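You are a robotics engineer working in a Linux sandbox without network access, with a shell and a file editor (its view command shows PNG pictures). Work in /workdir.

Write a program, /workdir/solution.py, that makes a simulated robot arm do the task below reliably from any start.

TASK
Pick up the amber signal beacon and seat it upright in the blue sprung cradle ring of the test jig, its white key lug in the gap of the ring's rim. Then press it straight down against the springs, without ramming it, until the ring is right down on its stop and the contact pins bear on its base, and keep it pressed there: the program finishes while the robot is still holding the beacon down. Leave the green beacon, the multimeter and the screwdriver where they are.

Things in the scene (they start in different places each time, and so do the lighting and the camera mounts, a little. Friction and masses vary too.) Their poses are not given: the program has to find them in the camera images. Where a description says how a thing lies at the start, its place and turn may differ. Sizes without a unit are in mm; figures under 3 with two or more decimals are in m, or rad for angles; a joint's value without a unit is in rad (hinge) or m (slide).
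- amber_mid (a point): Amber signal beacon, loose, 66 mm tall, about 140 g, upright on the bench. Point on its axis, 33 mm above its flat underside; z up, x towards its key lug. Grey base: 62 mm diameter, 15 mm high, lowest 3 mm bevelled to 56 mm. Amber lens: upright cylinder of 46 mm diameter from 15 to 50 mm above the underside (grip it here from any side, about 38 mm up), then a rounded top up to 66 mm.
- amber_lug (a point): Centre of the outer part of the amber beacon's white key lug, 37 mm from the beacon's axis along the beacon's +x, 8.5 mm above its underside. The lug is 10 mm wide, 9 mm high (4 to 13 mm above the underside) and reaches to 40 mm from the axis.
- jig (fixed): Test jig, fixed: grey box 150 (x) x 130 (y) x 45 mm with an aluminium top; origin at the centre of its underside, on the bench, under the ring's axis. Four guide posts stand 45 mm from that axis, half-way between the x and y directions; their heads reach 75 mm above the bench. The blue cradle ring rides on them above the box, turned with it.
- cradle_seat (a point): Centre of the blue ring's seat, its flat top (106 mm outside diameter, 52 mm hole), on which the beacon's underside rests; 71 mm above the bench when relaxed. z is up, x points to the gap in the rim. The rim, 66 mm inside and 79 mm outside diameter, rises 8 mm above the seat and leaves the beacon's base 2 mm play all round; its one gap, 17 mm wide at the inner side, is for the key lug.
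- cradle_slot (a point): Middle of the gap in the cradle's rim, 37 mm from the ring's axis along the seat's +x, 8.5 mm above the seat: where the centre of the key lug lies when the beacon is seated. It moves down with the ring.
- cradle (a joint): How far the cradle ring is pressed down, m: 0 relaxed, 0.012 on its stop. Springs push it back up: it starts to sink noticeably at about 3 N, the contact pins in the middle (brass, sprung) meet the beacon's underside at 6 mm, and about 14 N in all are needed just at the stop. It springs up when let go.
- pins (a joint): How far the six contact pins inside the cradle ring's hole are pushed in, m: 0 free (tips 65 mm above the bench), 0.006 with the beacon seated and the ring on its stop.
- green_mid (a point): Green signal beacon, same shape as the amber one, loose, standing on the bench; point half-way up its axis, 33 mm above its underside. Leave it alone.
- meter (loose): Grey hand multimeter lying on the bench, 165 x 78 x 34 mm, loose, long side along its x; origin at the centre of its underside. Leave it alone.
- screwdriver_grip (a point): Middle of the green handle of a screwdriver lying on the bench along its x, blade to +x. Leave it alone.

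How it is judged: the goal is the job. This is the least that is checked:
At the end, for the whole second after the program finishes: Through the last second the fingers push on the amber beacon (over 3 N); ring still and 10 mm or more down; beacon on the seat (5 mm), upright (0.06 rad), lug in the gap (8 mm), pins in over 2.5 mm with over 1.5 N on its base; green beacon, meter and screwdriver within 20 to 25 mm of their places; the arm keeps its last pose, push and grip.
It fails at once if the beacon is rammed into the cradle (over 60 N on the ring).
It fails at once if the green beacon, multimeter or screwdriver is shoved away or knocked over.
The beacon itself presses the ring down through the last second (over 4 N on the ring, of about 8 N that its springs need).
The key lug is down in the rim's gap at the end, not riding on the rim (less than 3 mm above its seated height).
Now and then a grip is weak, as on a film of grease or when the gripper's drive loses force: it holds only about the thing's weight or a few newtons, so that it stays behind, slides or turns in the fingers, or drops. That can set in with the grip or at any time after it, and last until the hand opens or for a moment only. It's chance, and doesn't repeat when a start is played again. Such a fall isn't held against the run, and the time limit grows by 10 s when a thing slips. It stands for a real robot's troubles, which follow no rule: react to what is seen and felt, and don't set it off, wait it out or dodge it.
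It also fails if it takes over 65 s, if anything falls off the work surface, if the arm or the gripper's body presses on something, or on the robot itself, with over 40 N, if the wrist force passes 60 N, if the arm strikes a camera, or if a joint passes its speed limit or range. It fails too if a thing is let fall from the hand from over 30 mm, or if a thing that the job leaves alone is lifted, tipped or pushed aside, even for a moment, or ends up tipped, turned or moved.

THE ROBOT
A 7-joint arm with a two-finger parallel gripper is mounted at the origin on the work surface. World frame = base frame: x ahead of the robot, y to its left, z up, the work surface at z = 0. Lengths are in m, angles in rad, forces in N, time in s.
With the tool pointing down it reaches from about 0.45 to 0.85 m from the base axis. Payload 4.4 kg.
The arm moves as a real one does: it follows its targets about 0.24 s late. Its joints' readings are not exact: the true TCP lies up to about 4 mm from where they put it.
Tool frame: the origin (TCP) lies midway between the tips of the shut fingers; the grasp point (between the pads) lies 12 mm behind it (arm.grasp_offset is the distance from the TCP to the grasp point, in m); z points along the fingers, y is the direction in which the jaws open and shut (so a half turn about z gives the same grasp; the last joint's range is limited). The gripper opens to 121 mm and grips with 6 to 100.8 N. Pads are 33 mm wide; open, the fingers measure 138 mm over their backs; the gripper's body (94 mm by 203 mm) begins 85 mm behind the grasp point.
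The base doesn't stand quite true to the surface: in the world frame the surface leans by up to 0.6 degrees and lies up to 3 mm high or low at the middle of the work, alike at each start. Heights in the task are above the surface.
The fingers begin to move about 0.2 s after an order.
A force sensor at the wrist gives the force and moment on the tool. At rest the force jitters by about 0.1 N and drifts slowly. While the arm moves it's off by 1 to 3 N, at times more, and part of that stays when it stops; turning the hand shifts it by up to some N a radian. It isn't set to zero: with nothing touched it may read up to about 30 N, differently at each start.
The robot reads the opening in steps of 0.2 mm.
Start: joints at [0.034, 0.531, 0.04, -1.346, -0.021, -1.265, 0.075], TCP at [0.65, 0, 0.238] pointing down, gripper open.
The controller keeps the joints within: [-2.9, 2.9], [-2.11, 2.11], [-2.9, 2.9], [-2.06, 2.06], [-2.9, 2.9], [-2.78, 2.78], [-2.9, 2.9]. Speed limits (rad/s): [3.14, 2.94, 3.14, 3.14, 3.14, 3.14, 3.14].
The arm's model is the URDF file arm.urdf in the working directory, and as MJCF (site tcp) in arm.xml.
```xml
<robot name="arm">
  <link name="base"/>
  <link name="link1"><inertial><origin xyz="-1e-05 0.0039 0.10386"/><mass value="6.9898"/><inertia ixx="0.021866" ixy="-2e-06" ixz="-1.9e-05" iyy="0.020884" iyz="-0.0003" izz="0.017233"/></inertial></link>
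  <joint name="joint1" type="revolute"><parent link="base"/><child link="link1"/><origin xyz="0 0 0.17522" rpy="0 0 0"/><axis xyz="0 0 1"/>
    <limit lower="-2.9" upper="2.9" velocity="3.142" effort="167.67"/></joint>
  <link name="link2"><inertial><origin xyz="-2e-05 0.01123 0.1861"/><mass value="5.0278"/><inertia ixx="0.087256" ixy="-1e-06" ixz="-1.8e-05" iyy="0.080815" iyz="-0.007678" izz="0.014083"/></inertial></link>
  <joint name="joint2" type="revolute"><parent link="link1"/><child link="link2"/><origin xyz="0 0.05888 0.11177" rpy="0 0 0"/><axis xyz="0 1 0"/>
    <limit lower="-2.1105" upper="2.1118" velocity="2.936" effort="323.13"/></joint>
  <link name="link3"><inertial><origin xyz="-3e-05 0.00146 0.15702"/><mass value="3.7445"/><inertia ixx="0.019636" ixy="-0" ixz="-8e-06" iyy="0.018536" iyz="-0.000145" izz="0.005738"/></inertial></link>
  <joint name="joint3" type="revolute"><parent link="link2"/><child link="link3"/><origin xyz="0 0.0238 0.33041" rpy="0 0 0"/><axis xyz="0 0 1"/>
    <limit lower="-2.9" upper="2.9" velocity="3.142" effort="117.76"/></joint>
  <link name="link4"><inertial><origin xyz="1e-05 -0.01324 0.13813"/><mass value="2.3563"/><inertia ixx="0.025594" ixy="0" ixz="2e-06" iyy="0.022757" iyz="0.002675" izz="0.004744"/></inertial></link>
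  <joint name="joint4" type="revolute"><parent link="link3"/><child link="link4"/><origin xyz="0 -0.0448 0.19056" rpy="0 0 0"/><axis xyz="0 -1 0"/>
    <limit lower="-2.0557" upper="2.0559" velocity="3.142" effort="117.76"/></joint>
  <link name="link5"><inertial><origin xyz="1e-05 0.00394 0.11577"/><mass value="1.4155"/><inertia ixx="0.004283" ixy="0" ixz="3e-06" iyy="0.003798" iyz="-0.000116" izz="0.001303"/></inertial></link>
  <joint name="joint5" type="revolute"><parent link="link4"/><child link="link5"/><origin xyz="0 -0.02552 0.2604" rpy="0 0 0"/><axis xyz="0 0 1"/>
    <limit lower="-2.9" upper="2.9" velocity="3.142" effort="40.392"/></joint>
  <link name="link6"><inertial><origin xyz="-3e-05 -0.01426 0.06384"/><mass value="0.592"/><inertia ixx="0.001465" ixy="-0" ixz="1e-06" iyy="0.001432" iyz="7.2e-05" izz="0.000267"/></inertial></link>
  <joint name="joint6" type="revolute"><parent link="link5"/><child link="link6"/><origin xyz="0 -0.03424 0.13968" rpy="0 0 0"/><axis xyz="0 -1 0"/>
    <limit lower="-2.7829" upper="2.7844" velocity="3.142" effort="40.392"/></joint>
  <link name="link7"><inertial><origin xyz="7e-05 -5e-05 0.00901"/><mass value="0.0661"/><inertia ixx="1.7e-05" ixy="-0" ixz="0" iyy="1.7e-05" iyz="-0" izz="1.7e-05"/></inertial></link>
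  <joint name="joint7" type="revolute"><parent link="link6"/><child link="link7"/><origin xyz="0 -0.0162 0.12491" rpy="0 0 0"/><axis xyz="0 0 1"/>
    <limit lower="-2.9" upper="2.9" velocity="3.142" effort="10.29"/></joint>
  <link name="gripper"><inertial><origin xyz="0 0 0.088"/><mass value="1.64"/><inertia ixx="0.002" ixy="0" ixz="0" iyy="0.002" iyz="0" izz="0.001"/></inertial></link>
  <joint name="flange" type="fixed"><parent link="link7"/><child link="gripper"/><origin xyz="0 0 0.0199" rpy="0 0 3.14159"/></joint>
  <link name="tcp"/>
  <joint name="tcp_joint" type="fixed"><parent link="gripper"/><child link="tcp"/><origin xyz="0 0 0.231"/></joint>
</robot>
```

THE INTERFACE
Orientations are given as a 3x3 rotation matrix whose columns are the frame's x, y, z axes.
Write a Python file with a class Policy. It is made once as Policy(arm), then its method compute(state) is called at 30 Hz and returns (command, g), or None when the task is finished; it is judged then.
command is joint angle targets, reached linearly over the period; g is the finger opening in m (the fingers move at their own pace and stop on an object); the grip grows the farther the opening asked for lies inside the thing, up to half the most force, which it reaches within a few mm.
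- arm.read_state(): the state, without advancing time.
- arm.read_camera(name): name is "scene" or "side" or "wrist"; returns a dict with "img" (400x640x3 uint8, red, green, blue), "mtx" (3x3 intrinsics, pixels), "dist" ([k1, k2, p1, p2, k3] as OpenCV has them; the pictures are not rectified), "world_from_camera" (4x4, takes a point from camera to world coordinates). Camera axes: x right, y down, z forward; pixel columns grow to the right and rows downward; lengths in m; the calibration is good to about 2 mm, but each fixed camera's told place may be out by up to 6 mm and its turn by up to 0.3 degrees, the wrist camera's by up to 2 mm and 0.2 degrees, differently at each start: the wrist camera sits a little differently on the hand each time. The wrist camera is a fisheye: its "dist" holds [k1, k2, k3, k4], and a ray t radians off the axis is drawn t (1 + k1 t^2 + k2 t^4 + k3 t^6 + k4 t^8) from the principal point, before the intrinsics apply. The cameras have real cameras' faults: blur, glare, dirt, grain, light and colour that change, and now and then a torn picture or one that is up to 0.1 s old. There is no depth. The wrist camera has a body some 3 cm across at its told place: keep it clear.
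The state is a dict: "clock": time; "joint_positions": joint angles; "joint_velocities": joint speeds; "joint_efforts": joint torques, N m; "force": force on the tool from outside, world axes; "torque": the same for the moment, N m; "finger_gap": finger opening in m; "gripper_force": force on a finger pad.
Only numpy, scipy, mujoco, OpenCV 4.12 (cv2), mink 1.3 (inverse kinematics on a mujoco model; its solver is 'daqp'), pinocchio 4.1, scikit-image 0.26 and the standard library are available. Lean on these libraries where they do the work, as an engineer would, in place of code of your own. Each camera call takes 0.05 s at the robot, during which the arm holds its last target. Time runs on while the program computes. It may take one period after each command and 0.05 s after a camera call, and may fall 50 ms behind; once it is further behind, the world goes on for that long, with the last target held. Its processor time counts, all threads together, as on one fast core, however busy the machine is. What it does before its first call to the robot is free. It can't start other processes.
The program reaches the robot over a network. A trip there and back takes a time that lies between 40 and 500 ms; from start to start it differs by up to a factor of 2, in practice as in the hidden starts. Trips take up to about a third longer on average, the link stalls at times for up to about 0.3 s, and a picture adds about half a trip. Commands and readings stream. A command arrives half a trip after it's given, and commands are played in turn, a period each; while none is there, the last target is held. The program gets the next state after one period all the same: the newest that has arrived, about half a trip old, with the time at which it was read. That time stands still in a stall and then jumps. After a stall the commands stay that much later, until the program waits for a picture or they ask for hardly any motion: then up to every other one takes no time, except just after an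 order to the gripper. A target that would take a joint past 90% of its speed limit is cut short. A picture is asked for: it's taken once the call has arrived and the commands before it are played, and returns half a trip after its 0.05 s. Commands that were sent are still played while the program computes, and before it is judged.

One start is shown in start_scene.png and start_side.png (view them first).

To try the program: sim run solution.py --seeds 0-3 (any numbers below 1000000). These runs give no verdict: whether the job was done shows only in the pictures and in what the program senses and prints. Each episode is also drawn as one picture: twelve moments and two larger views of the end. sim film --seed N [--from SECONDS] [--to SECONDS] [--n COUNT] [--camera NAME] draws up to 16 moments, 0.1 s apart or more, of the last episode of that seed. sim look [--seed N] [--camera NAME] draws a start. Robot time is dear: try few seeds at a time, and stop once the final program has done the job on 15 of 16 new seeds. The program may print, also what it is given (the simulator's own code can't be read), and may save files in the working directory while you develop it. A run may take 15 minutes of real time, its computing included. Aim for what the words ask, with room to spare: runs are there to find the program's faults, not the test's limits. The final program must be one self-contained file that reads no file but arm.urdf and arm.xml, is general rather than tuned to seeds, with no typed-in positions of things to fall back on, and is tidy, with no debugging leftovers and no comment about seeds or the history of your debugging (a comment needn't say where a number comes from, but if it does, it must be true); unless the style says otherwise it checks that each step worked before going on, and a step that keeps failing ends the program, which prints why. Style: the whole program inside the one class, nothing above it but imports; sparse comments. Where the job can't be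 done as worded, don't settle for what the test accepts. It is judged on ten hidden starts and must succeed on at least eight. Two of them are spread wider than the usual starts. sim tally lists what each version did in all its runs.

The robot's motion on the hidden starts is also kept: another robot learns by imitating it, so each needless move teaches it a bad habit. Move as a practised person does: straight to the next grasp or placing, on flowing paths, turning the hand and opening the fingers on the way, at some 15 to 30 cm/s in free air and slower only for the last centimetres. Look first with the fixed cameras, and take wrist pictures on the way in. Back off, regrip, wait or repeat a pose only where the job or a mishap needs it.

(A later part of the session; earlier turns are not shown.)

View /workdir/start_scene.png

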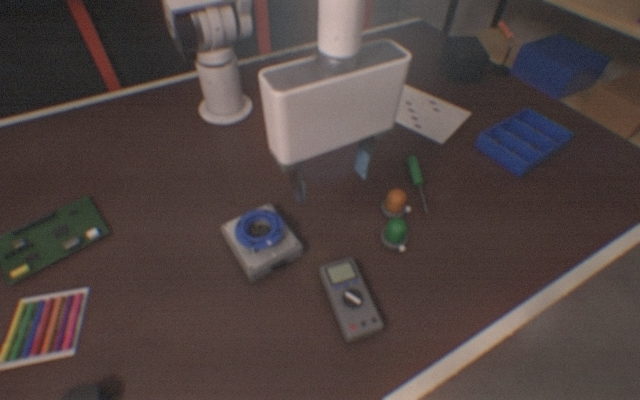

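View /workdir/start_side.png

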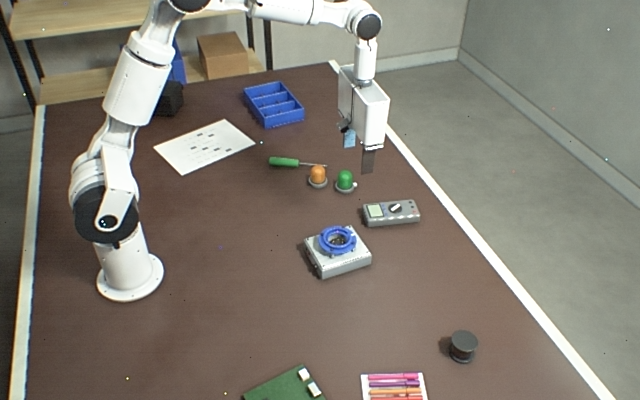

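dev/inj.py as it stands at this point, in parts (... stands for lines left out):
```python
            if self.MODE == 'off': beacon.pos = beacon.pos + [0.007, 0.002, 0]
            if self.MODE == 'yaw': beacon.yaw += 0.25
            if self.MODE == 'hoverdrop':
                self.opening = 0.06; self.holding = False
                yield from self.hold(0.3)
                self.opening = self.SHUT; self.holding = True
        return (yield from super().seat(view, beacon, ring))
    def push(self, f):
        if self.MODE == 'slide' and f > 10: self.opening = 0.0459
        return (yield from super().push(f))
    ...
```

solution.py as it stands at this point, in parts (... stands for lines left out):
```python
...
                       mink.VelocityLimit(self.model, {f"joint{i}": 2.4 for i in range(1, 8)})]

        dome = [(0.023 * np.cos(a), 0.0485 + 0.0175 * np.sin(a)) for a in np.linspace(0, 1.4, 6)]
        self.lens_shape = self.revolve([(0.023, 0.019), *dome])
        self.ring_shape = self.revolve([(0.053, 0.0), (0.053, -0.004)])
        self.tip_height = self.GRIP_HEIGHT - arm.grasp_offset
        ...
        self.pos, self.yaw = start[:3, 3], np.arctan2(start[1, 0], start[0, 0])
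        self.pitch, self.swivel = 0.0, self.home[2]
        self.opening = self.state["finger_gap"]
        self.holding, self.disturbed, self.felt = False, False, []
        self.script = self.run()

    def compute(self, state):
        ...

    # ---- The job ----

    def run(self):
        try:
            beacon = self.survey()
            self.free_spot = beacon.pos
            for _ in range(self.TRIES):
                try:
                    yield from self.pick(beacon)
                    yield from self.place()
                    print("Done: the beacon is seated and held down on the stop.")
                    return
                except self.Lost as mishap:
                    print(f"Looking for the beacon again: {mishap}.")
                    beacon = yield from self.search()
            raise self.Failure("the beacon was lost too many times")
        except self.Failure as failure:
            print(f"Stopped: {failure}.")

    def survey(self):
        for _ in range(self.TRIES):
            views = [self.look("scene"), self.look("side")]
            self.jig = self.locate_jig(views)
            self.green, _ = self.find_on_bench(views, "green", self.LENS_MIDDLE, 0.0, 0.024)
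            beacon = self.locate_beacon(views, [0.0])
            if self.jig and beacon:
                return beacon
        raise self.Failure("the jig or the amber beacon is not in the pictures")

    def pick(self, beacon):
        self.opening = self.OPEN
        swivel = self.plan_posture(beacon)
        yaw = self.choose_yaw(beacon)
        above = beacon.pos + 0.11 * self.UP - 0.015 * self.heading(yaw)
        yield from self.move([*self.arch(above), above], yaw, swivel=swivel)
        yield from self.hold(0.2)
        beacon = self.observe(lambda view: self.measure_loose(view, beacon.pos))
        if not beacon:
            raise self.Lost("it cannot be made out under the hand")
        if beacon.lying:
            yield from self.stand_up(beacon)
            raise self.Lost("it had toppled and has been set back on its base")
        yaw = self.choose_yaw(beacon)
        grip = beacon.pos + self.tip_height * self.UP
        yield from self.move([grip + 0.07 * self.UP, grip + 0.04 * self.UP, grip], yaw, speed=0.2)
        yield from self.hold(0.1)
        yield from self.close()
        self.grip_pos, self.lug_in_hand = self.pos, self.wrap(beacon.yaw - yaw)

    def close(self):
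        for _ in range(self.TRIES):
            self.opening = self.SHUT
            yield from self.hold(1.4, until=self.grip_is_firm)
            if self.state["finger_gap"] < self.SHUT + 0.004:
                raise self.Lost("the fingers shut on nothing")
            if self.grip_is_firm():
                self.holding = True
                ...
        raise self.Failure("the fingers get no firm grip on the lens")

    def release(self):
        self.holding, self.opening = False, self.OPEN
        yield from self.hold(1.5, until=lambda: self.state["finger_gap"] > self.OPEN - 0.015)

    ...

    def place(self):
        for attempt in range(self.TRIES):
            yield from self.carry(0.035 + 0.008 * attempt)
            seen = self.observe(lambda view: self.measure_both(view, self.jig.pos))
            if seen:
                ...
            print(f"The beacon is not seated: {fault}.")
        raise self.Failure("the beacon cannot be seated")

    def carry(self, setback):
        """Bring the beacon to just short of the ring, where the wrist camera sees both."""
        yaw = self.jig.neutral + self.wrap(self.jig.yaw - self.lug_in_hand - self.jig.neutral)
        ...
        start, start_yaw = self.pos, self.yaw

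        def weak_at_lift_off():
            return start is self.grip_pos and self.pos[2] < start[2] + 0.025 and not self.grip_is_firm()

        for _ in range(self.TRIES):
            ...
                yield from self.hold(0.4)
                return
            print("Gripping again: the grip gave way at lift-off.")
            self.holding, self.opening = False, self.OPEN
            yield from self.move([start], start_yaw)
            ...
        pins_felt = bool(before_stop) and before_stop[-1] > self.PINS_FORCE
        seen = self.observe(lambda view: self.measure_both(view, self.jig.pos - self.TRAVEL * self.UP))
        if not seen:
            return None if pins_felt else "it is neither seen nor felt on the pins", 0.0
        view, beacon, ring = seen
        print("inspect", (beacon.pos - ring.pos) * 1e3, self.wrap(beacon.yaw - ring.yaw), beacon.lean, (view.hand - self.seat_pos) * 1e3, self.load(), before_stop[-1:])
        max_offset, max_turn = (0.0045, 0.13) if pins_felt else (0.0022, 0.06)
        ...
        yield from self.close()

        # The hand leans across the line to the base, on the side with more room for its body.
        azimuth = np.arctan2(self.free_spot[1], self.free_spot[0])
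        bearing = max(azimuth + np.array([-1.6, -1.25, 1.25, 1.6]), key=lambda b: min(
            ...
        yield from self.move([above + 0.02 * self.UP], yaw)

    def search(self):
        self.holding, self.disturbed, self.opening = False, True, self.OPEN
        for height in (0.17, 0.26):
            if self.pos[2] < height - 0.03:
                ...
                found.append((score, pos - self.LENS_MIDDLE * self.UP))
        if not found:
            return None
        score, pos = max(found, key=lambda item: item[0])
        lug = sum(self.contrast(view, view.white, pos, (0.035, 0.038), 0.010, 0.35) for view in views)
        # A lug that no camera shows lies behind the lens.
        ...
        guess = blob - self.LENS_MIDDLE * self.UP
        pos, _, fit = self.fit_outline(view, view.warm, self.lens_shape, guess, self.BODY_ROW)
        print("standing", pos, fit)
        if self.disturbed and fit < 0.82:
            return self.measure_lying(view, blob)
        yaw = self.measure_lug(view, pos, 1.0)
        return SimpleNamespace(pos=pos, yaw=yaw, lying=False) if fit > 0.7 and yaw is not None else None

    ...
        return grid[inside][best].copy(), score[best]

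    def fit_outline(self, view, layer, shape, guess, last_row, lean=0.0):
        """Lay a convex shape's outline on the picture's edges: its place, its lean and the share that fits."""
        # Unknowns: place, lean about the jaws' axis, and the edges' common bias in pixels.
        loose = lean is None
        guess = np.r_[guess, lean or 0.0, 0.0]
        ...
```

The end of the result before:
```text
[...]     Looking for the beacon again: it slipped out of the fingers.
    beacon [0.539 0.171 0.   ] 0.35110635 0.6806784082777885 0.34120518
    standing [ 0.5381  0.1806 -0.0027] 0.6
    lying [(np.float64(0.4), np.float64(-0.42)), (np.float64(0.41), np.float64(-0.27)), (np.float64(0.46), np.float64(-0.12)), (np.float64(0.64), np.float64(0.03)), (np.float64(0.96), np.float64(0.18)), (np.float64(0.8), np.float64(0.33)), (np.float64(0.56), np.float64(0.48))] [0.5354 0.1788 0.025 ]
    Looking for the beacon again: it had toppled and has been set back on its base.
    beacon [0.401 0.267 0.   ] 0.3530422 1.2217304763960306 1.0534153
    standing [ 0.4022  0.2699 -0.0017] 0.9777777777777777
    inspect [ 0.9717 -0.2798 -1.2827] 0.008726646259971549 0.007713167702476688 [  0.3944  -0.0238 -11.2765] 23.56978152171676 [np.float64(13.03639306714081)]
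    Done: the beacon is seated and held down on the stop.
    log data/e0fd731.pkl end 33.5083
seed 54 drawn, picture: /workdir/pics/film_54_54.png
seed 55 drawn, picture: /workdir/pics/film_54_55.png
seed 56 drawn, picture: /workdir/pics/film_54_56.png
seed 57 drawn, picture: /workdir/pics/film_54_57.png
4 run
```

View /workdir/pics/film_54_57.png

View /workdir/pics/film_54_56.png

View /workdir/pics/film_54_55.png

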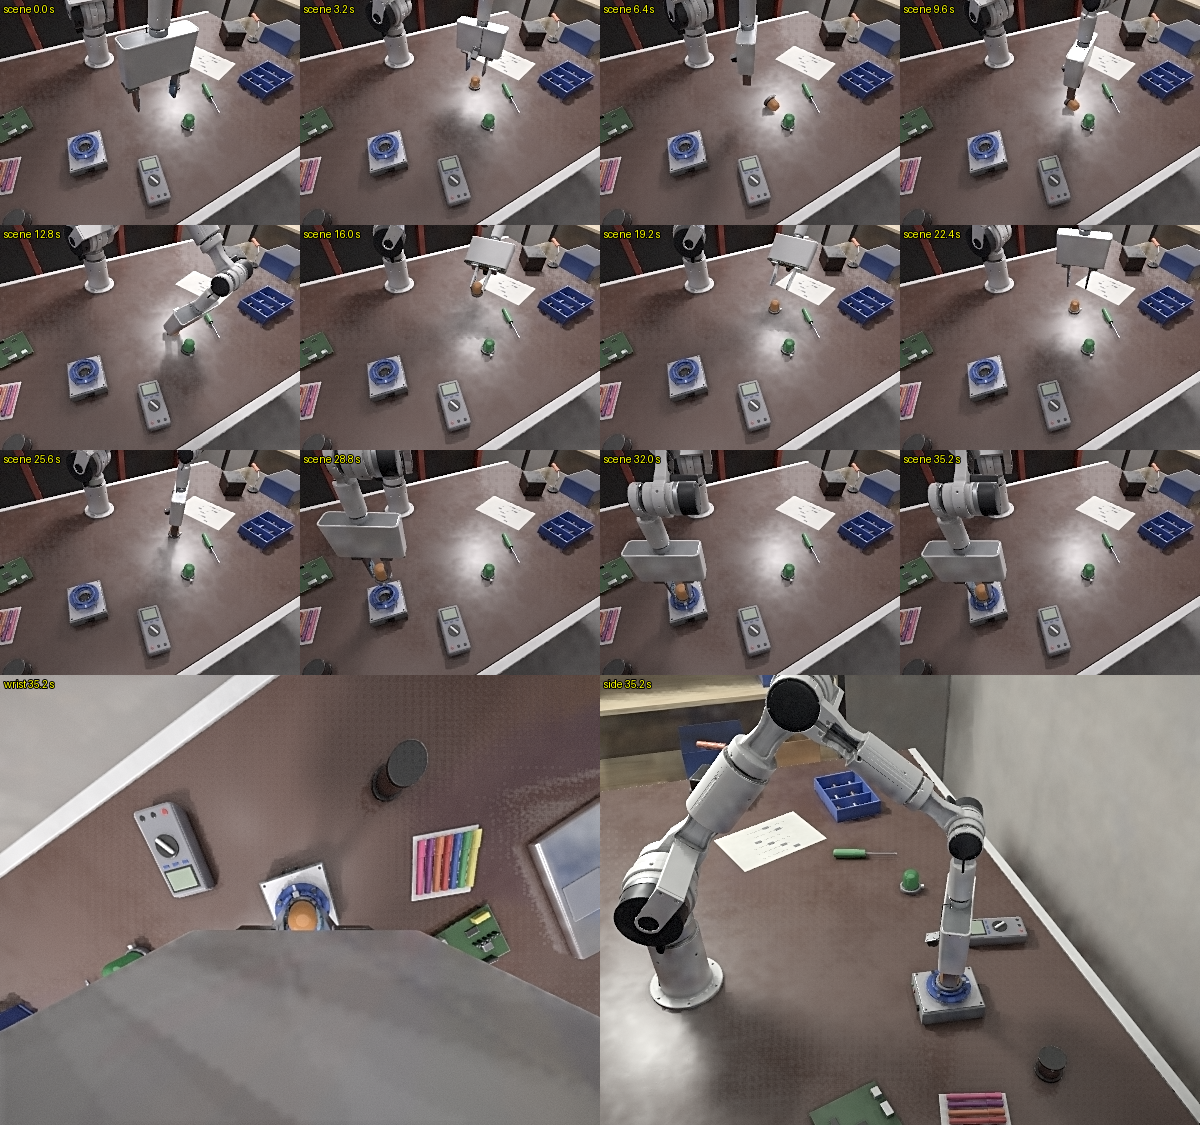

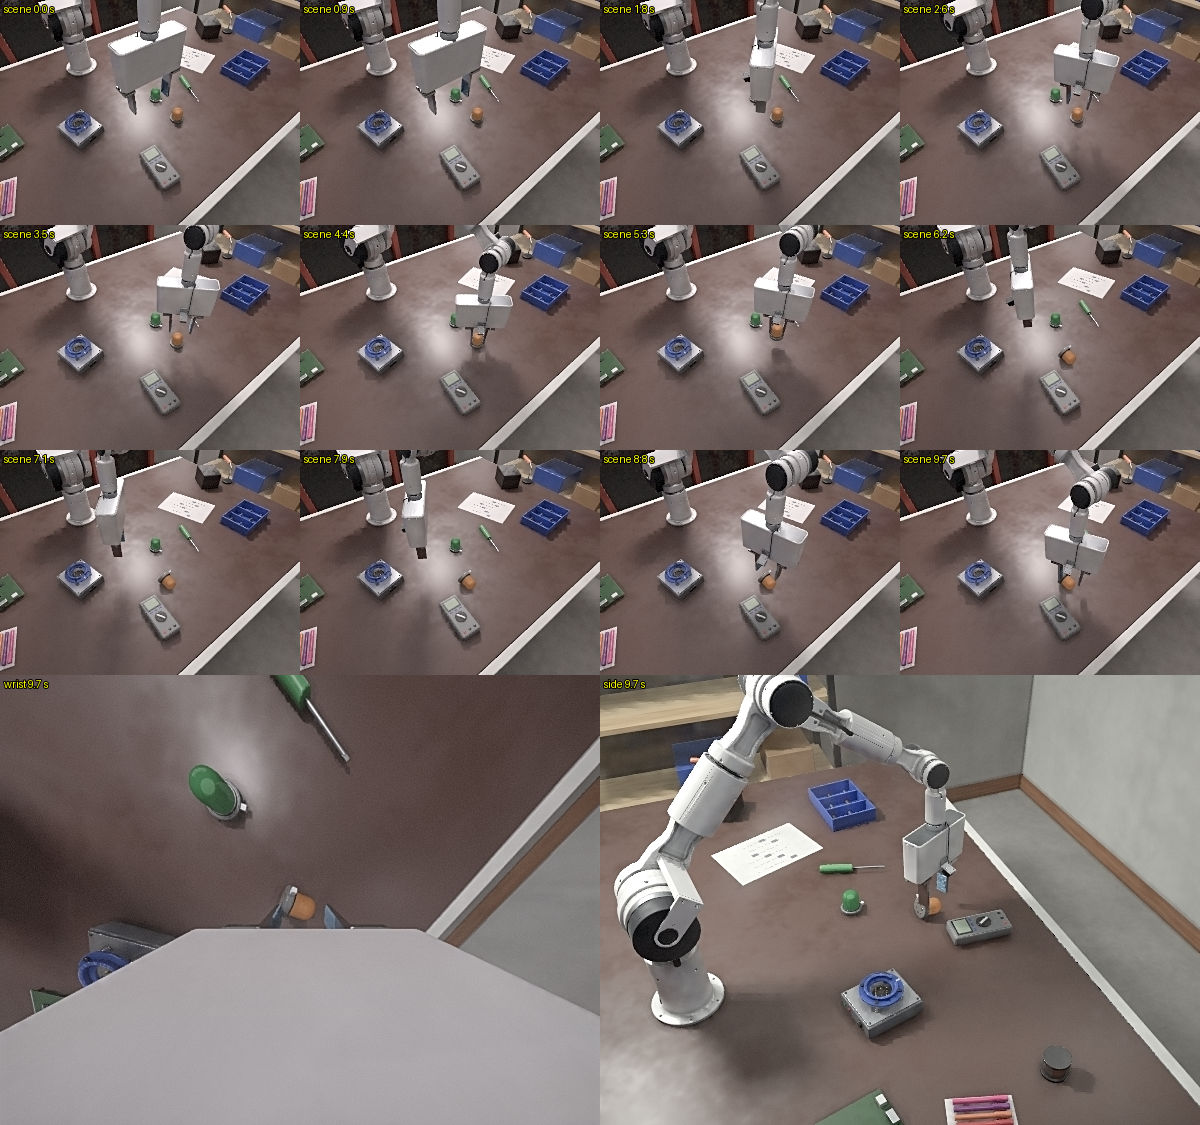

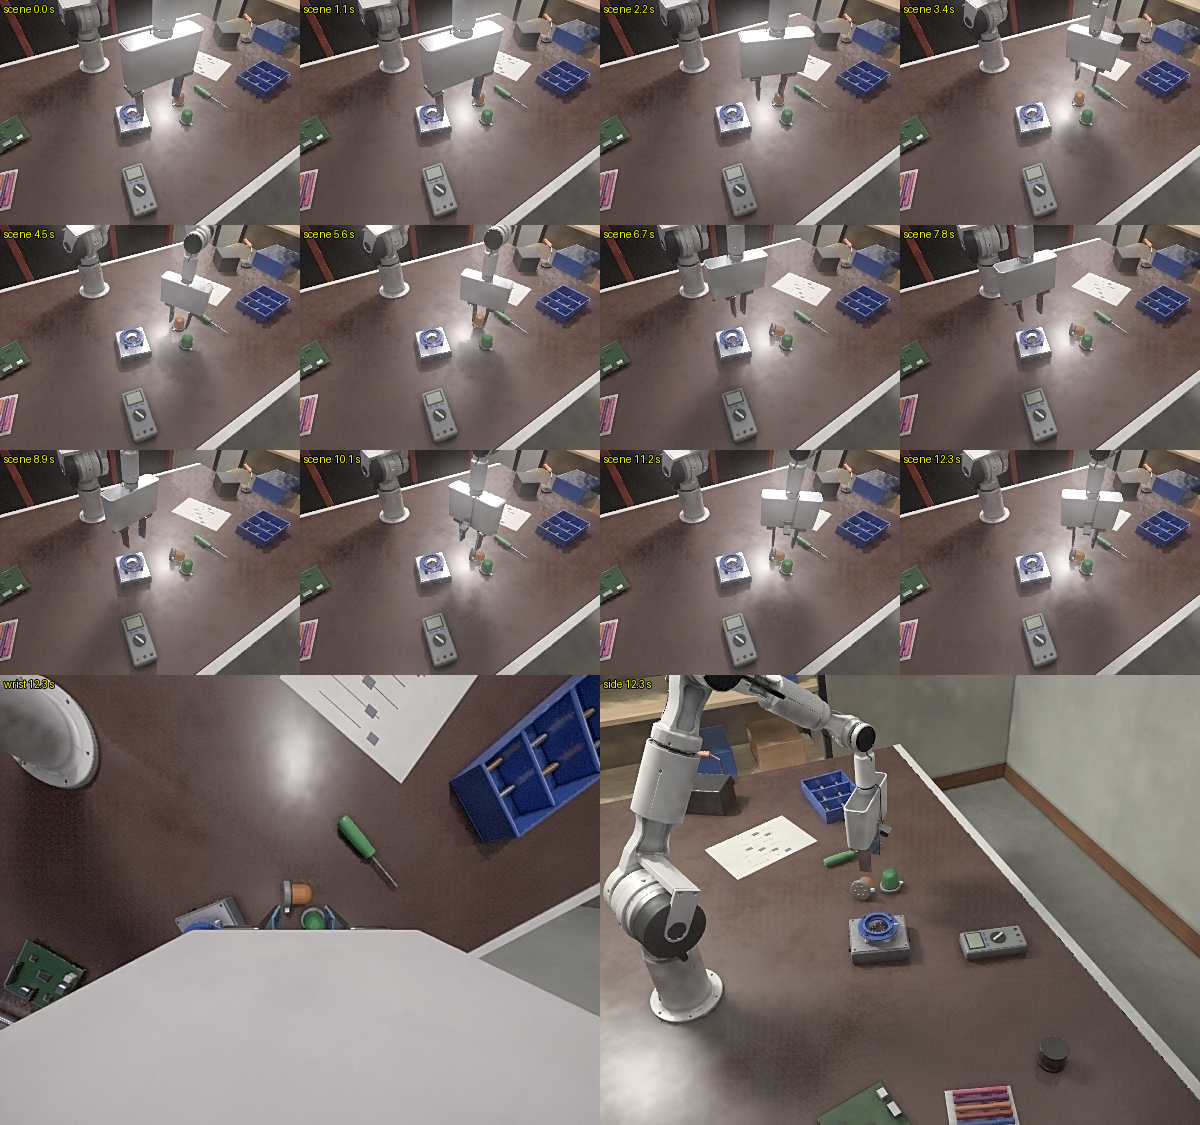

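```bash
cd /workdir; python - <<'E'
import re
s=open('solution.py').read()
def R(a,b):
    global s
    assert s.count(a)==1,a
    s=s.replace(a,b)
def B(a,b,new):
    global s
    i=s.index(a);j=s.index(b,i);s=s[:i]+new+s[j:]
s=re.sub(r'\n +print\("(inspect|jig|beacon|standing|lying|held|ring|  loose)",.*','',s)
B("    def run(self):","    def close(self):",'''    def run(self):
        try:
            beacon = yield from self.survey()
            for _ in range(self.TRIES):
                try:
                    yield from self.pick(beacon)
                    yield from self.place()
                    print("Done: the beacon is seated and held down on the stop.")
                    return
                except self.Lost as mishap:
                    print(f"Looking for the beacon again: {mishap}.")
                    beacon = yield from self.search()
            raise self.Failure("the beacon was lost too many times")
        except self.Failure as failure:
            print(f"Stopped: {failure}.")

    def survey(self):
        """Find the jig and the beacons with the fixed cameras, raising the hand if it may be in the way."""
        for attempt in range(self.TRIES):
            if attempt > 1:
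                yield from self.move([self.pos + 0.08 * self.UP], self.yaw)
                yield from self.hold(0.3)
            views = [self.look("scene"), self.look("side")]
            self.jig = self.locate_jig(views)
            self.green, _ = self.find_on_bench(views, "green", self.LENS_MIDDLE, 0.0, 0.024)
            beacon = self.locate_beacon(views, [0.0])
            if self.jig and beacon:
                return beacon
        raise self.Failure("the jig or the amber beacon is not in the pictures")

    def pick(self, beacon):
        self.opening = self.OPEN
        swivel = self.plan_posture(beacon)
        yaw = self.choose_yaw(beacon)
        above = beacon.pos + 0.11 * self.UP - 0.015 * self.heading(yaw)
        yield from self.move([*self.arch(above), above], yaw, swivel=swivel)
        yield from self.hold(0.2)
        beacon = self.observe(lambda view: self.measure_loose(view, beacon.pos))
        if not beacon:
            raise self.Lost("it cannot be made out under the hand")
        if beacon.lying:
            yield from self.stand_up(beacon)
            raise self.Lost("it had toppled and has been set back on its base")
        if self.first_spot is None:
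            self.first_spot = beacon.pos
        yaw = self.choose_yaw(beacon)
        grip = beacon.pos + self.tip_height * self.UP
        yield from self.move([grip + 0.07 * self.UP, grip + 0.04 * self.UP, grip], yaw, speed=0.2)
        yield from self.hold(0.1)
        yield from self.close()
        self.lug_in_hand = self.wrap(beacon.yaw - yaw)

''')
s=s.replace("self.free_spot","self.first_spot")
R("self.carry(0.035 + 0.008 * attempt)","self.carry(0.035 + 0.008 * attempt, just_picked=attempt == 0)")
R("def carry(self, setback):","def carry(self, setback, just_picked):")
R("start is self.grip_pos and","just_picked and")
R("        self.holding, self.disturbed, self.felt = False, False, []\n","""        self.holding = False
        self.jig = self.green = self.first_spot = self.neutral = None
        self.lug_in_hand = self.seat_pos = self.idle_force = self.touch = None
        self.felt = []
""")
R("self.holding, self.disturbed, self.opening = False, True, self.OPEN","self.holding, self.opening = False, self.OPEN")
R("""        if self.disturbed and fit < 0.82:
            return self.measure_lying(view, blob)
""","""        # Once handled it may lie on its side: its lens then fits badly, or seems sunk into the bench.
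        if self.first_spot is not None and (fit < 0.82 or pos[2] < near[2] + self.first_spot[2] - 0.004):
            return self.measure_lying(view, blob)
""")
R("""        score, pos = max(found, key=lambda item: item[0])""","""        _, pos = max(found, key=lambda item: item[0])""")
R("""            return None if pins_felt else "it is neither seen nor felt on the pins", 0.0
        view, beacon, ring = seen""","""            return (None if pins_felt else "it is neither seen in the ring nor felt on the pins"), 0.0
        _, beacon, ring = seen""")
R("        self.lens_shape =","        self.lens_shape =")
R("its place, its lean and the share that fits.\"\"\"","gives its place, lean and the share that fits.\"\"\"")
R("        # Unknowns: place, lean about the jaws' axis, and the edges' common bias in pixels.","        # Unknowns: place, lean about the jaws' axis (free only if `lean` is None), edge bias in pixels.")
open('solution.py','w').write(s)
E
cat solution.py; awk 'length>120' solution.py; wc -l solution.py
```

```text
from types import SimpleNamespace

import cv2
import mink
import mujoco
import numpy as np
from scipy.interpolate import BSpline
from scipy.ndimage import gaussian_filter1d, uniform_filter1d
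from scipy.optimize import least_squares
from scipy.spatial.transform import Rotation


class Policy:
    """Seats the amber beacon in the jig's cradle and holds it down on the stop."""

    DT = 1 / 30
    UP = np.array([0.0, 0.0, 1.0])
    BEARINGS = np.radians(np.arange(-180, 180, 0.5))
    TRIES = 4

    BOX_HEIGHT, SEAT_HEIGHT, TRAVEL = 0.045, 0.071, 0.012
    LENS_MIDDLE, GRIP_HEIGHT = 0.039, 0.038
    LYING_LEAN, LYING_HEIGHT = 1.8, 0.025
    OPEN, SHUT = 0.074, 0.030
    FIRM_GRIP, TOUCH_FORCE, PINS_FORCE, HOLD_FORCE = 38.0, 2.0, 12.3, 20.0

    # Wrist picture rows below which the gripper's body and the fingers block the view.
    BODY_ROW, FINGER_ROW = 266, 216
    # What the outline fit reads for an upright beacon in the hand, and the lean that calls for a new grip.
    UPRIGHT_READING, MAX_LEAN = -0.06, 0.08

    class Failure(Exception):
        """The job cannot go on."""

    class Lost(Exception):
        """The beacon is not in the hand, or not where it was thought to be."""

    def __init__(self, arm):
        cv2.setNumThreads(1)
        self.arm = arm
        self.model = mujoco.MjModel.from_xml_path("arm.xml")
        self.data = mujoco.MjData(self.model)
        self.config = mink.Configuration(self.model)
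        self.reach = mink.FrameTask("tcp", "site", position_cost=1.0, orientation_cost=0.5)
        self.posture = mink.PostureTask(self.model, cost=[0, 0, 0.002, 0, 0, 0, 0])
        self.limits = [mink.ConfigurationLimit(self.model, min_distance_from_limits=0.04),
                       mink.VelocityLimit(self.model, {f"joint{i}": 2.4 for i in range(1, 8)})]

        dome = [(0.023 * np.cos(a), 0.0485 + 0.0175 * np.sin(a)) for a in np.linspace(0, 1.4, 6)]
        self.lens_shape = self.revolve([(0.023, 0.019), *dome])
        self.ring_shape = self.revolve([(0.053, 0.0), (0.053, -0.004)])
        self.tip_height = self.GRIP_HEIGHT - arm.grasp_offset

        self.state = arm.read_state()
        self.home = self.state["joint_positions"]
        self.config.update(self.home)
        start = self.tool_pose(self.home)
        self.camera_to_tool = np.linalg.inv(arm.read_camera("wrist")["world_from_camera"]) @ start
        self.pos, self.yaw = start[:3, 3], np.arctan2(start[1, 0], start[0, 0])
        self.pitch, self.swivel = 0.0, self.home[2]
        self.opening = self.state["finger_gap"]
        self.holding = False
        self.jig = self.green = self.first_spot = self.neutral = None
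        self.lug_in_hand = self.seat_pos = self.idle_force = self.touch = None
        self.felt = []
        self.script = self.run()

    def compute(self, state):
        self.state = state
        return next(self.script, None)

    # ---- The job ----

    def run(self):
        try:
            beacon = yield from self.survey()
            for _ in range(self.TRIES):
                try:
                    yield from self.pick(beacon)
                    yield from self.place()
                    print("Done: the beacon is seated and held down on the stop.")
                    return
                except self.Lost as mishap:
                    print(f"Looking for the beacon again: {mishap}.")
                    beacon = yield from self.search()
            raise self.Failure("the beacon was lost too many times")
        except self.Failure as failure:
            print(f"Stopped: {failure}.")

    def survey(self):
        """Find the jig and the beacons with the fixed cameras, raising the hand if it may be in the way."""
        for attempt in range(self.TRIES):
            if attempt > 1:
                yield from self.move([self.pos + 0.08 * self.UP], self.yaw)
                yield from self.hold(0.3)
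            views = [self.look("scene"), self.look("side")]
            self.jig = self.locate_jig(views)
            self.green, _ = self.find_on_bench(views, "green", self.LENS_MIDDLE, 0.0, 0.024)
            beacon = self.locate_beacon(views, [0.0])
            if self.jig and beacon:
                return beacon
        raise self.Failure("the jig or the amber beacon is not in the pictures")

    def pick(self, beacon):
        self.opening = self.OPEN
        swivel = self.plan_posture(beacon)
        yaw = self.choose_yaw(beacon)
        above = beacon.pos + 0.11 * self.UP - 0.015 * self.heading(yaw)
        yield from self.move([*self.arch(above), above], yaw, swivel=swivel)
        yield from self.hold(0.2)
        beacon = self.observe(lambda view: self.measure_loose(view, beacon.pos))
        if not beacon:
            raise self.Lost("it cannot be made out under the hand")
        if beacon.lying:
            yield from self.stand_up(beacon)
            raise self.Lost("it had toppled and has been set back on its base")
        if self.first_spot is None:
            self.first_spot = beacon.pos
        yaw = self.choose_yaw(beacon)
        grip = beacon.pos + self.tip_height * self.UP
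        yield from self.move([grip + 0.07 * self.UP, grip + 0.04 * self.UP, grip], yaw, speed=0.2)
        yield from self.hold(0.1)
        yield from self.close()
        self.lug_in_hand = self.wrap(beacon.yaw - yaw)

    def close(self):
        for _ in range(self.TRIES):
            self.opening = self.SHUT
            yield from self.hold(1.4, until=self.grip_is_firm)
            if self.state["finger_gap"] < self.SHUT + 0.004:
                raise self.Lost("the fingers shut on nothing")
            if self.grip_is_firm():
                self.holding = True
                return
            print("Gripping again: the grip is weak.")
            yield from self.release()
        raise self.Failure("the fingers get no firm grip on the lens")

    def release(self):
        self.holding, self.opening = False, self.OPEN
        yield from self.hold(1.5, until=lambda: self.state["finger_gap"] > self.OPEN - 0.015)

    def grip_is_firm(self):
        return self.state["gripper_force"] > self.FIRM_GRIP and abs(self.state["finger_gap"] - 0.046) < 0.003

    def place(self):
        for attempt in range(self.TRIES):
            yield from self.carry(0.035 + 0.008 * attempt, just_picked=attempt == 0)
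            seen = self.observe(lambda view: self.measure_both(view, self.jig.pos))
            if seen:
                fault = yield from self.seat(*seen)
            else:
                fault = "it and the ring cannot be made out"
            if not fault:
                return
            print(f"The beacon is not seated: {fault}.")
        raise self.Failure("the beacon cannot be seated")

    def carry(self, setback, just_picked):
        """Bring the beacon to just short of the ring, where the wrist camera sees both."""
        yaw = self.jig.neutral + self.wrap(self.jig.yaw - self.lug_in_hand - self.jig.neutral)
        goal = self.jig.pos + (self.tip_height + 0.055) * self.UP - setback * self.heading(yaw)
        start, start_yaw = self.pos, self.yaw

        def weak_at_lift_off():
            return just_picked and self.pos[2] < start[2] + 0.025 and not self.grip_is_firm()

        for _ in range(self.TRIES):
            if (yield from self.move([*self.arch(goal), goal], yaw, until=weak_at_lift_off)):
                yield from self.hold(0.4)
                return
            print("Gripping again: the grip gave way at lift-off.")
            self.holding, self.opening = False, self.OPEN
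            yield from self.move([start], start_yaw)
            yield from self.release()
            yield from self.close()
        raise self.Failure("the grip keeps giving way")

    def seat(self, view, beacon, ring):
        """Line the beacon up with the ring, lower it and press it; gives what is wrong, if anything."""
        self.jig.pos, self.jig.yaw = ring.pos, ring.yaw
        self.lug_in_hand = self.wrap(beacon.yaw - view.yaw)
        self.idle_force = self.state["force"][2]
        turn = self.wrap(ring.yaw - beacon.yaw)
        self.seat_pos = ring.pos + Rotation.from_rotvec(turn * self.UP).apply(view.hand - beacon.pos)
        self.touch = self.seat_pos[2] + 0.008
        entry = self.seat_pos + 0.018 * self.UP
        level = np.array([*entry[:2], (entry[2] + self.pos[2]) / 2])
        yield from self.move([level, entry], view.yaw + turn, speed=0.15)
        while self.pos[2] > self.seat_pos[2] + 0.003:
            yield self.command(self.pos - 0.03 * self.DT * self.UP, self.yaw)

        if beacon.slipped or not self.grip_is_firm():
            yield from self.push(self.TOUCH_FORCE)
            yield from self.regrip()
        fault, lean = yield from self.press()
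        if not fault and abs(lean) > self.MAX_LEAN:
            yield from self.regrip()
            fault, _ = yield from self.press()
        return fault

    def push(self, force):
        """Go straight down until the wrist feels `force`; tells whether it does."""
        # The arm is a spring: how far its target may run ahead of it caps the force at a sudden stop.
        lead = 0.0033 * np.hypot(*self.pos[:2])
        deadline = self.state["clock"] + 12
        while self.pos[2] > self.seat_pos[2] - 0.032 and self.state["clock"] < deadline:
            load, height = self.load(), self.height()
            self.felt.append((height, load))
            if load < self.TOUCH_FORCE:
                self.touch = height
            if load > force:
                return True
            floor = min(self.touch - self.TRAVEL + 0.0005, height - lead - np.interp(load, [2.5, 7.0], [0.004, 0.0]))
            step = np.clip(0.3 * (self.pos[2] - floor), 0.001 * self.DT, 0.012 * self.DT)
            yield self.command(self.pos - step * self.UP, self.yaw)
        return False

    def press(self):
        """Press the ring onto its stop and check the result; gives what is wrong, if anything, and the lean."""
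        self.felt = []
        for _ in range(2 * self.TRIES):
            if not (yield from self.push(self.HOLD_FORCE)):
                return "the ring's stop cannot be felt", 0.0
            if not (yield from self.hold(0.4, until=lambda: self.load() < self.HOLD_FORCE - 1)):
                continue
            load = self.load()
            fault, lean = self.inspect()
            if fault or self.load() > max(self.HOLD_FORCE - 1, load - 1.5):
                return fault, lean
        return "the push does not hold", 0.0

    def inspect(self):
        # Just short of the stop, the load exceeds that of the ring's springs only if the pins bear.
        stop = self.height()
        before_stop = [load for height, load in self.felt if height > stop + 0.001]
        pins_felt = bool(before_stop) and before_stop[-1] > self.PINS_FORCE
        seen = self.observe(lambda view: self.measure_both(view, self.jig.pos - self.TRAVEL * self.UP))
        if not seen:
            return (None if pins_felt else "it is neither seen in the ring nor felt on the pins"), 0.0
        _, beacon, ring = seen
        max_offset, max_turn = (0.0045, 0.13) if pins_felt else (0.0022, 0.06)
        if np.linalg.norm((beacon.pos - ring.pos)[:2]) > max_offset:
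            return "it is off the ring's centre", 0.0
        if abs(self.wrap(beacon.yaw - ring.yaw)) > max_turn:
            return "its lug is beside the gap", 0.0
        return None, beacon.lean

    def regrip(self):
        """Let the beacon settle in the relaxed ring and take it afresh."""
        print("Gripping again in the ring: the beacon is not held squarely and firmly.")
        yield from self.move([np.array([*self.pos[:2], self.touch])], self.yaw, speed=0.04)
        yield from self.hold(0.2)
        yield from self.release()
        beacon = self.observe(lambda view: self.measure_loose(view, self.jig.pos))
        if not beacon or beacon.lying or np.linalg.norm((beacon.pos - self.jig.pos)[:2]) > 0.006:
            raise self.Lost("it did not settle in the ring")
        self.lug_in_hand = self.wrap(beacon.yaw - self.yaw)
        self.seat_pos = np.array([*beacon.pos[:2], self.jig.pos[2] + self.tip_height])
        yield from self.move([self.seat_pos], self.yaw, speed=0.08)
        yield from self.hold(0.2)
        self.idle_force = self.state["force"][2]
        yield from self.close()
        self.touch = self.height()

    def stand_up(self, beacon):
        """Take the toppled beacon with the hand leaning one way and set it down leaning the other."""
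        yaw = self.neutral + self.wrap(2 * (beacon.yaw - self.neutral)) / 2
        if beacon.pos[2] > self.BOX_HEIGHT or self.finger_room(beacon.pos, np.array([yaw]))[0] < 0:
            raise self.Failure("the beacon has toppled where the fingers cannot take it")
        side = np.sign(np.cos(yaw - beacon.yaw))
        dome = self.heading(beacon.yaw)
        lean = next((a for a in (0.45, 0.3, 0.15) if np.hypot(*(beacon.pos + 0.38 * a * dome)[:2]) > 0.48), 0.0)
        back = np.sin(lean) * dome + np.cos(lean) * self.UP
        grip = beacon.pos - self.arm.grasp_offset * back
        yield from self.move([grip + 0.09 * back], yaw, pitch=side * lean)
        yield from self.move([grip], yaw, speed=0.12, pitch=side * lean)
        yield from self.hold(0.2)
        yield from self.close()

        # The hand leans across the line to the base, on the side with more room for its body.
        azimuth = np.arctan2(self.first_spot[1], self.first_spot[0])
        bearing = max(azimuth + np.array([-1.6, -1.25, 1.25, 1.6]), key=lambda b: min(
            np.hypot(*(self.first_spot + 0.12 * self.heading(b) - thing)[:2]) for thing in (self.green, self.jig.pos)))
        yaw = azimuth + self.wrap(bearing - azimuth + (np.pi if side > 0 else 0.0))
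        lean = min(1.45 - lean, 1.1)
        back = np.sin(lean) * self.heading(bearing) + np.cos(lean) * self.UP
        grip = self.first_spot + 0.052 * self.UP - self.arm.grasp_offset * back
        above = grip + 0.11 * self.UP
        yield from self.move([*self.arch(above), above], yaw, pitch=-side * lean)
        yield from self.move([grip], yaw, speed=0.15, pitch=-side * lean)
        yield from self.hold(0.2)
        yield from self.release()
        yield from self.move([grip + 0.05 * back + 0.06 * self.UP], yaw, pitch=-side * lean)
        yield from self.move([above + 0.02 * self.UP], yaw)

    def search(self):
        self.holding, self.opening = False, self.OPEN
        for height in (0.17, 0.26):
            if self.pos[2] < height - 0.03:
                yield from self.move([np.array([*self.pos[:2], height])], self.yaw)
            yield from self.hold(0.5)
            views = [self.look(name) for name in ("scene", "side", "wrist")]
            beacon = self.locate_beacon(views, [0.0, self.BOX_HEIGHT, self.SEAT_HEIGHT])
            if beacon:
                return beacon
        raise self.Failure("the beacon is nowhere to be seen")

    def load(self):
        return self.state["force"][2] - self.idle_force
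< truncated lines 311-363 >
... + 0.1 * way + min(0.02, 0.1 * np.linalg.norm(way)) * self.UP]

    def move(self, controls, yaw, speed=0.3, pitch=0.0, swivel=None, until=lambda: False):
        """Follow a Bezier curve from the present target, turning on the way; tells whether it got to the end."""
        controls = np.array([self.pos, *controls])
        count = len(controls)
        path = BSpline([0] * count + [1] * count, controls, count - 1)(np.linspace(0, 1, 100))
        length = np.r_[0, np.cumsum(np.linalg.norm(np.diff(path, axis=0), axis=1))]
        start = np.array([self.yaw, self.pitch, self.swivel])
        turn = np.array([yaw, pitch, self.swivel if swivel is None else swivel]) - start
        duration = max(1.5 * length[-1] / speed, 1.5 * (abs(turn) @ [1, 2.5, 1.5]) / 1.9, 0.3)
        for t in np.linspace(0, 1, round(duration / self.DT) + 1)[1:]:
            if until():
                return False
            share = t * t * (3 - 2 * t)
            yaw, self.pitch, self.swivel = start + share * turn
            yield self.command(np.array([np.interp(share * length[-1], length, axis) for axis in path.T]), yaw)
        return True

    def hold(self, duration, until=lambda: False):
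        for _ in range(round(duration / self.DT)):
            if until():
                return False
            yield self.command(self.pos, self.yaw)
        return True

    def command(self, pos, yaw):
        if self.holding and self.state["finger_gap"] < self.SHUT + 0.004:
            raise self.Lost("it slipped out of the fingers")
        self.pos, self.yaw = pos, yaw
        self.track(self.config, pos, yaw, self.pitch, self.swivel, self.DT)
        return self.config.q.copy(), self.opening

    def track(self, config, pos, yaw, pitch, swivel, duration):
        rotation = mink.SO3.from_rpy_radians(np.pi, pitch, yaw)
        self.reach.set_target(mink.SE3.from_rotation_and_translation(rotation, pos))
        self.posture.set_target(np.full(7, swivel))
        for _ in range(2):
            velocity = mink.solve_ik(config, [self.reach, self.posture], duration / 2, "daqp",
                                     damping=1e-6, limits=self.limits)
            config.integrate_inplace(velocity, duration / 2)

    def tool_pose(self, joints):
        self.data.qpos[:] = joints
        mujoco.mj_kinematics(self.model, self.data)
        tcp, pose = self.data.site("tcp"), np.eye(4)
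        pose[:3, :3], pose[:3, 3] = tcp.xmat.reshape(3, 3), tcp.xpos
        return pose

    # ---- Vision ----

    def look(self, name):
        shot = self.arm.read_camera(name)
        self.state = self.arm.read_state()
        r, g, b = cv2.split(cv2.GaussianBlur(shot["img"].astype(np.float32), (0, 0), 0.7))
        level = cv2.max(cv2.max(r, g), b) + 20
        view = SimpleNamespace(
            pose=shot["world_from_camera"], mtx=shot["mtx"], dist=shot["dist"],
            amber=cv2.min(r - b, 2.2 * (g - b)).clip(0) / level,
            blue=(b - cv2.max(r, g)).clip(0) / level,
            green=(g - cv2.max(r, b)).clip(0) / level,
            white=np.log(cv2.min(cv2.min(r, g), b) + 10),
            warm=(r - b).clip(0), cool=b - (r + g) / 2)
        if name == "wrist":
            tool = view.pose @ self.camera_to_tool
            view.hand = tool[:3, 3]
            view.yaw = self.yaw + self.wrap(np.arctan2(tool[1, 0], tool[0, 0]) - self.yaw)
        return view

    def observe(self, measure):
        """Take wrist pictures until `measure` can use one."""
        for _ in range(3):
            result = measure(self.look("wrist"))
            if result:
                return result
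        return None

    def locate_jig(self, views):
        pos, score = self.find_on_bench(views, "blue", self.SEAT_HEIGHT + 0.003, 0.027, 0.052)
        if score < 0.06:
            return None
        pos[2] = self.SEAT_HEIGHT
        gap = sum(self.gap_evidence(view, pos, 0.35) for view in views)
        return SimpleNamespace(pos=pos, yaw=self.BEARINGS[gap.argmax()])

    def locate_beacon(self, views, levels):
        found = []
        for level in levels:
            pos, score = self.find_on_bench(views, "amber", level + self.LENS_MIDDLE, 0.0, 0.024)
            if score > 0.09 and (level == 0 or self.outside_box(pos) < 0):
                found.append((score, pos - self.LENS_MIDDLE * self.UP))
        if not found:
            return None
        _, pos = max(found, key=lambda item: item[0])
        lug = sum(self.contrast(view, view.white, pos, (0.035, 0.038), 0.010, 0.35) for view in views)
        # A lug that no camera shows lies behind the lens.
        away = sum((pos - view.pose[:3, 3]) / np.linalg.norm(pos - view.pose[:3, 3]) for view in views[:2])
        lug += 0.15 * np.cos(self.BEARINGS - np.arctan2(away[1], away[0]))
        return SimpleNamespace(pos=pos, yaw=self.BEARINGS[lug.argmax()])

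    def measure_loose(self, view, near):
        blob, _ = self.find_blob([view], "amber", near + self.LENS_MIDDLE * self.UP, (0.05, 0.05), 0.0, 0.024)
        guess = blob - self.LENS_MIDDLE * self.UP
        pos, _, fit = self.fit_outline(view, view.warm, self.lens_shape, guess, self.BODY_ROW)
        # Once handled it may lie on its side: its lens then fits badly, or seems sunk into the bench.
        if self.first_spot is not None and (fit < 0.82 or pos[2] < near[2] + self.first_spot[2] - 0.004):
            return self.measure_lying(view, blob)
        yaw = self.measure_lug(view, pos, 1.0)
        return SimpleNamespace(pos=pos, yaw=yaw, lying=False) if fit > 0.7 and yaw is not None else None

    def measure_lying(self, view, blob):
        """The toppled beacon's grip point and the bearing of its dome, which is away from the grey base."""
        around = blob + self.circle(np.linspace(0.025, 0.035, 5)[:, None], self.BEARINGS, 0.005)
        grey = uniform_filter1d(self.sample(view, view.white, around).mean(0), len(self.BEARINGS) // 4, mode="wrap")
        guess = blob + (self.LYING_HEIGHT - self.LENS_MIDDLE) * self.UP
        options = []
        for yaw in self.BEARINGS[grey.argmax()] + np.pi + np.linspace(-0.45, 0.45, 7):
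            shape = Rotation.from_euler("yz", [self.LYING_LEAN, yaw]).apply(self.lens_shape - 0.041 * self.UP)
            pos, _, fit = self.fit_outline(view, view.warm, shape, guess, self.BODY_ROW)
            options.append((fit, yaw, np.array([*pos[:2], guess[2]])))
        fit, yaw, pos = max(options, key=lambda option: option[0])
        return SimpleNamespace(pos=pos, yaw=yaw, lying=True) if fit > 0.55 else None

    def measure_held(self, view):
        near = view.hand - self.tip_height * self.UP
        blob, _ = self.find_blob([view], "amber", near + self.LENS_MIDDLE * self.UP, (0.03, 0.01), 0.0, 0.024)
        guess = blob - self.LENS_MIDDLE * self.UP
        pos, reading, _ = self.fit_outline(view, view.warm, self.lens_shape, guess, self.BODY_ROW, lean=None)
        lean = reading - self.UPRIGHT_READING
        slipped = abs(pos[2] - near[2]) > 0.007 or abs(lean) > self.MAX_LEAN
        guess, held_lean = (pos, lean) if slipped else (guess, 0.0)
        pos, _, fit = self.fit_outline(view, view.warm, self.lens_shape, guess, self.BODY_ROW, held_lean)
        in_hand = self.wrap(self.BEARINGS - view.yaw)
        likely = np.where(abs(in_hand - self.lug_in_hand) < 0.35, 1.0, 0.4) * (abs(in_hand) < 1.1)
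        yaw = self.measure_lug(view, pos, likely)
        if fit < 0.7 or yaw is None:
            return None
        return SimpleNamespace(pos=pos, yaw=yaw, lean=lean, slipped=slipped)

    def measure_lug(self, view, centre, likely):
        """Bearing of the white lug: found by its brightness, then centred between its two edges."""
        radii = np.linspace(0.033, 0.039, 7)
        lug = likely * self.contrast(view, view.white, centre, radii[1:-1], 0.013, 0.28)
        if lug.max() < 0.15:
            return None
        points = centre + self.circle(radii[:, None], self.BEARINGS, 0.013)
        slope = gaussian_filter1d(np.exp(np.median(self.sample(view, view.white, points), 0)), 3, order=1, mode="wrap")
        half_width = round(0.15 / (self.BEARINGS[1] - self.BEARINGS[0]))
        edges = np.roll(slope, half_width) - np.roll(slope, -half_width)
        near = abs(self.wrap(self.BEARINGS - self.BEARINGS[lug.argmax()])) < 0.12
        return self.BEARINGS[near][edges[near].argmax()]

    def measure_ring(self, view, near):
        blob, _ = self.find_blob([view], "blue", near, (0.025, 0.025), 0.027, 0.052)
        pos, _, fit = self.fit_outline(view, view.cool, self.ring_shape, blob, self.FINGER_ROW)
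        gap = self.gap_evidence(view, pos, 0.14)
        gap *= self.project(view, pos + self.circle(0.045, self.BEARINGS, 0.0))[:, 1] < self.FINGER_ROW
        if fit < 0.65 or gap.max() < 0.15:
            return None
        return SimpleNamespace(pos=pos, yaw=self.BEARINGS[gap.argmax()])

    def measure_both(self, view, near):
        beacon, ring = self.measure_held(view), self.measure_ring(view, near)
        return (view, beacon, ring) if beacon and ring else None

    def gap_evidence(self, view, centre, width):
        """The white mark outside the rim's gap counts most where the guide posts flank it."""
        mark = self.contrast(view, view.white, centre, (0.043, 0.045, 0.047, 0.049), 0.0, width)
        posts = self.contrast(view, -view.blue, centre, (0.043, 0.045, 0.047), 0.004, max(width, 0.25))
        eighth = len(self.BEARINGS) // 8
        flanked = np.minimum(np.roll(posts, eighth), np.roll(posts, -eighth))
        return mark * (1 + np.minimum(flanked / 0.1, 1))

    def contrast(self, view, layer, centre, radii, height, width):
        """For each bearing about `centre`, how far a patch `width` rad wide stands out from both sides."""
        points = centre + self.circle(np.array(radii)[:, None], self.BEARINGS, height)
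        shift = round(width / (self.BEARINGS[1] - self.BEARINGS[0]))
        profile = uniform_filter1d(self.sample(view, layer, points).mean(0), shift // 3 * 2 + 1, mode="wrap")
        return (profile - np.maximum(np.roll(profile, shift), np.roll(profile, -shift))).clip(0)

    def find_on_bench(self, views, colour, height, inner, outer):
        return self.find_blob(views, colour, (0.62, 0.0, height), (0.34, 0.52), inner, outer)

    def find_blob(self, views, colour, centre, extent, inner, outer):
        """Best match of a coloured disc or ring on the level plane through `centre`."""
        step, margin = 0.003, 24
        axes = [c + step * np.arange(-round(e / step) - margin, round(e / step) + margin + 1)
                for c, e in zip(centre, extent)]
        grid = np.stack(np.meshgrid(*axes, centre[2], indexing="ij"), -1)[:, :, 0]
        radius = step * np.hypot(*np.mgrid[-margin:margin + 1, -margin:margin + 1])
        on = (radius >= inner) & (radius < outer)
        off = (radius < inner - 0.005) | ((radius > outer + 0.005) & (radius < margin * step))
        kernel = cv2.GaussianBlur(on / on.sum() - off / off.sum(), (0, 0), 1.5)
        plan = np.mean([self.sample(view, getattr(view, colour), grid) for view in views], axis=0)
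        inside = np.s_[margin:-margin, margin:-margin]
        score = cv2.filter2D(plan, -1, kernel)[inside]
        best = np.unravel_index(score.argmax(), score.shape)
        return grid[inside][best].copy(), score[best]

    def fit_outline(self, view, layer, shape, guess, last_row, lean=0.0):
        """Lay a convex shape's outline on the picture's edges: gives its place, lean and the share that fits."""
        # Unknowns: place, lean about the jaws' axis (free only if `lean` is None), edge bias in pixels.
        loose = lean is None
        guess = np.r_[guess, lean or 0.0, 0.0]
        sigma = np.array([0.02, 0.02, 0.02, 0.2, 0.3] if loose else [0.02, 0.02, 0.004, 1e-4, 0.3])
        jaws = self.heading(view.yaw + np.pi / 2)

        def pixels_of(points, p):
            return self.project(view, points @ cv2.Rodrigues(p[3] * jaws)[0].T + p[:3])

        fit = guess
        for reach in (9, 6, 3, 2) if loose else (9, 4, 2):
            hull = cv2.convexHull(pixels_of(shape, fit).astype(np.float32), returnPoints=False)
            corners = shape[np.r_[hull[:, 0], hull[0]]]
            sides = np.diff(pixels_of(corners, fit), axis=0)
            length = np.r_[0, np.cumsum(np.linalg.norm(sides, axis=1))]
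            along = (np.arange(90) + 0.5) / 90 * length[-1]
            points = np.stack([np.interp(along, length, axis) for axis in corners.T], 1)
            normals = sides[np.searchsorted(length, along) - 1] @ [[0, -1], [1, 0]]
            normals /= np.linalg.norm(normals, axis=1)[:, None]
            pixels = pixels_of(points, fit)
            seen = pixels[:, 1] < last_row
            if seen.sum() < 20:
                return guess[:3], 0.0, 0.0
            points, normals, pixels = points[seen], normals[seen], pixels[seen]

            steps = np.arange(-reach - 1, reach + 1.01, 0.25)
            rays = (pixels[:, None] + normals[:, None] * steps[:, None]).astype(np.float32)
            values = cv2.remap(layer, rays, None, cv2.INTER_CUBIC)
            fall = values[:, :-8] - values[:, 8:]
            edges = pixels + normals * steps[4:-4][fall.argmax(1), None]
            strength = fall.max(1)
            weight = np.clip(strength / max(np.median(strength), 1), 0, 1)

            def misses(p):
                return np.sum((pixels_of(points, p) - edges) * normals, 1) + p[4]

            fit = least_squares(lambda p: np.r_[weight * np.arcsinh(2 * misses(p)) / 1.3, (p - guess) / sigma],
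                                fit, x_scale=sigma, max_nfev=8, ftol=1e-3).x
        return fit[:3], fit[3], np.mean((abs(misses(fit)) < 1.2) & (strength > 3))

    def sample(self, view, layer, points):
        pixels = self.project(view, points).astype(np.float32)
        return cv2.remap(layer, pixels, None, cv2.INTER_LINEAR, borderMode=cv2.BORDER_REPLICATE)

    @staticmethod
    def project(view, points):
        p = (points - view.pose[:3, 3]) @ view.pose[:3, :3]
        r = np.hypot(p[..., 0], p[..., 1]) + 1e-9
        if len(view.dist) == 4:
            angle = np.arctan2(r, p[..., 2])
            scale = angle * np.polyval([*view.dist[::-1], 1], angle**2) / r
        else:
            scale = np.polyval([*view.dist[[4, 1, 0]], 1], (r / p[..., 2]) ** 2) / p[..., 2]
        return p[..., :2] * scale[..., None] * view.mtx.diagonal()[:2] + view.mtx[:2, 2]

    # ---- Geometry ----

    def revolve(self, profile):
        angles = np.linspace(0, 2 * np.pi, 48, endpoint=False)
        return np.vstack([self.circle(radius, angles, height) for radius, height in profile])

    @staticmethod
    def circle(radius, angle, height):
        return np.stack(np.broadcast_arrays(radius * np.cos(angle), radius * np.sin(angle), height), -1)

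    @staticmethod
    def heading(yaw):
        return np.array([np.cos(yaw), np.sin(yaw), 0.0])

    @staticmethod
    def wrap(angle):
        return (angle + np.pi) % (2 * np.pi) - np.pi
635 solution.py
```

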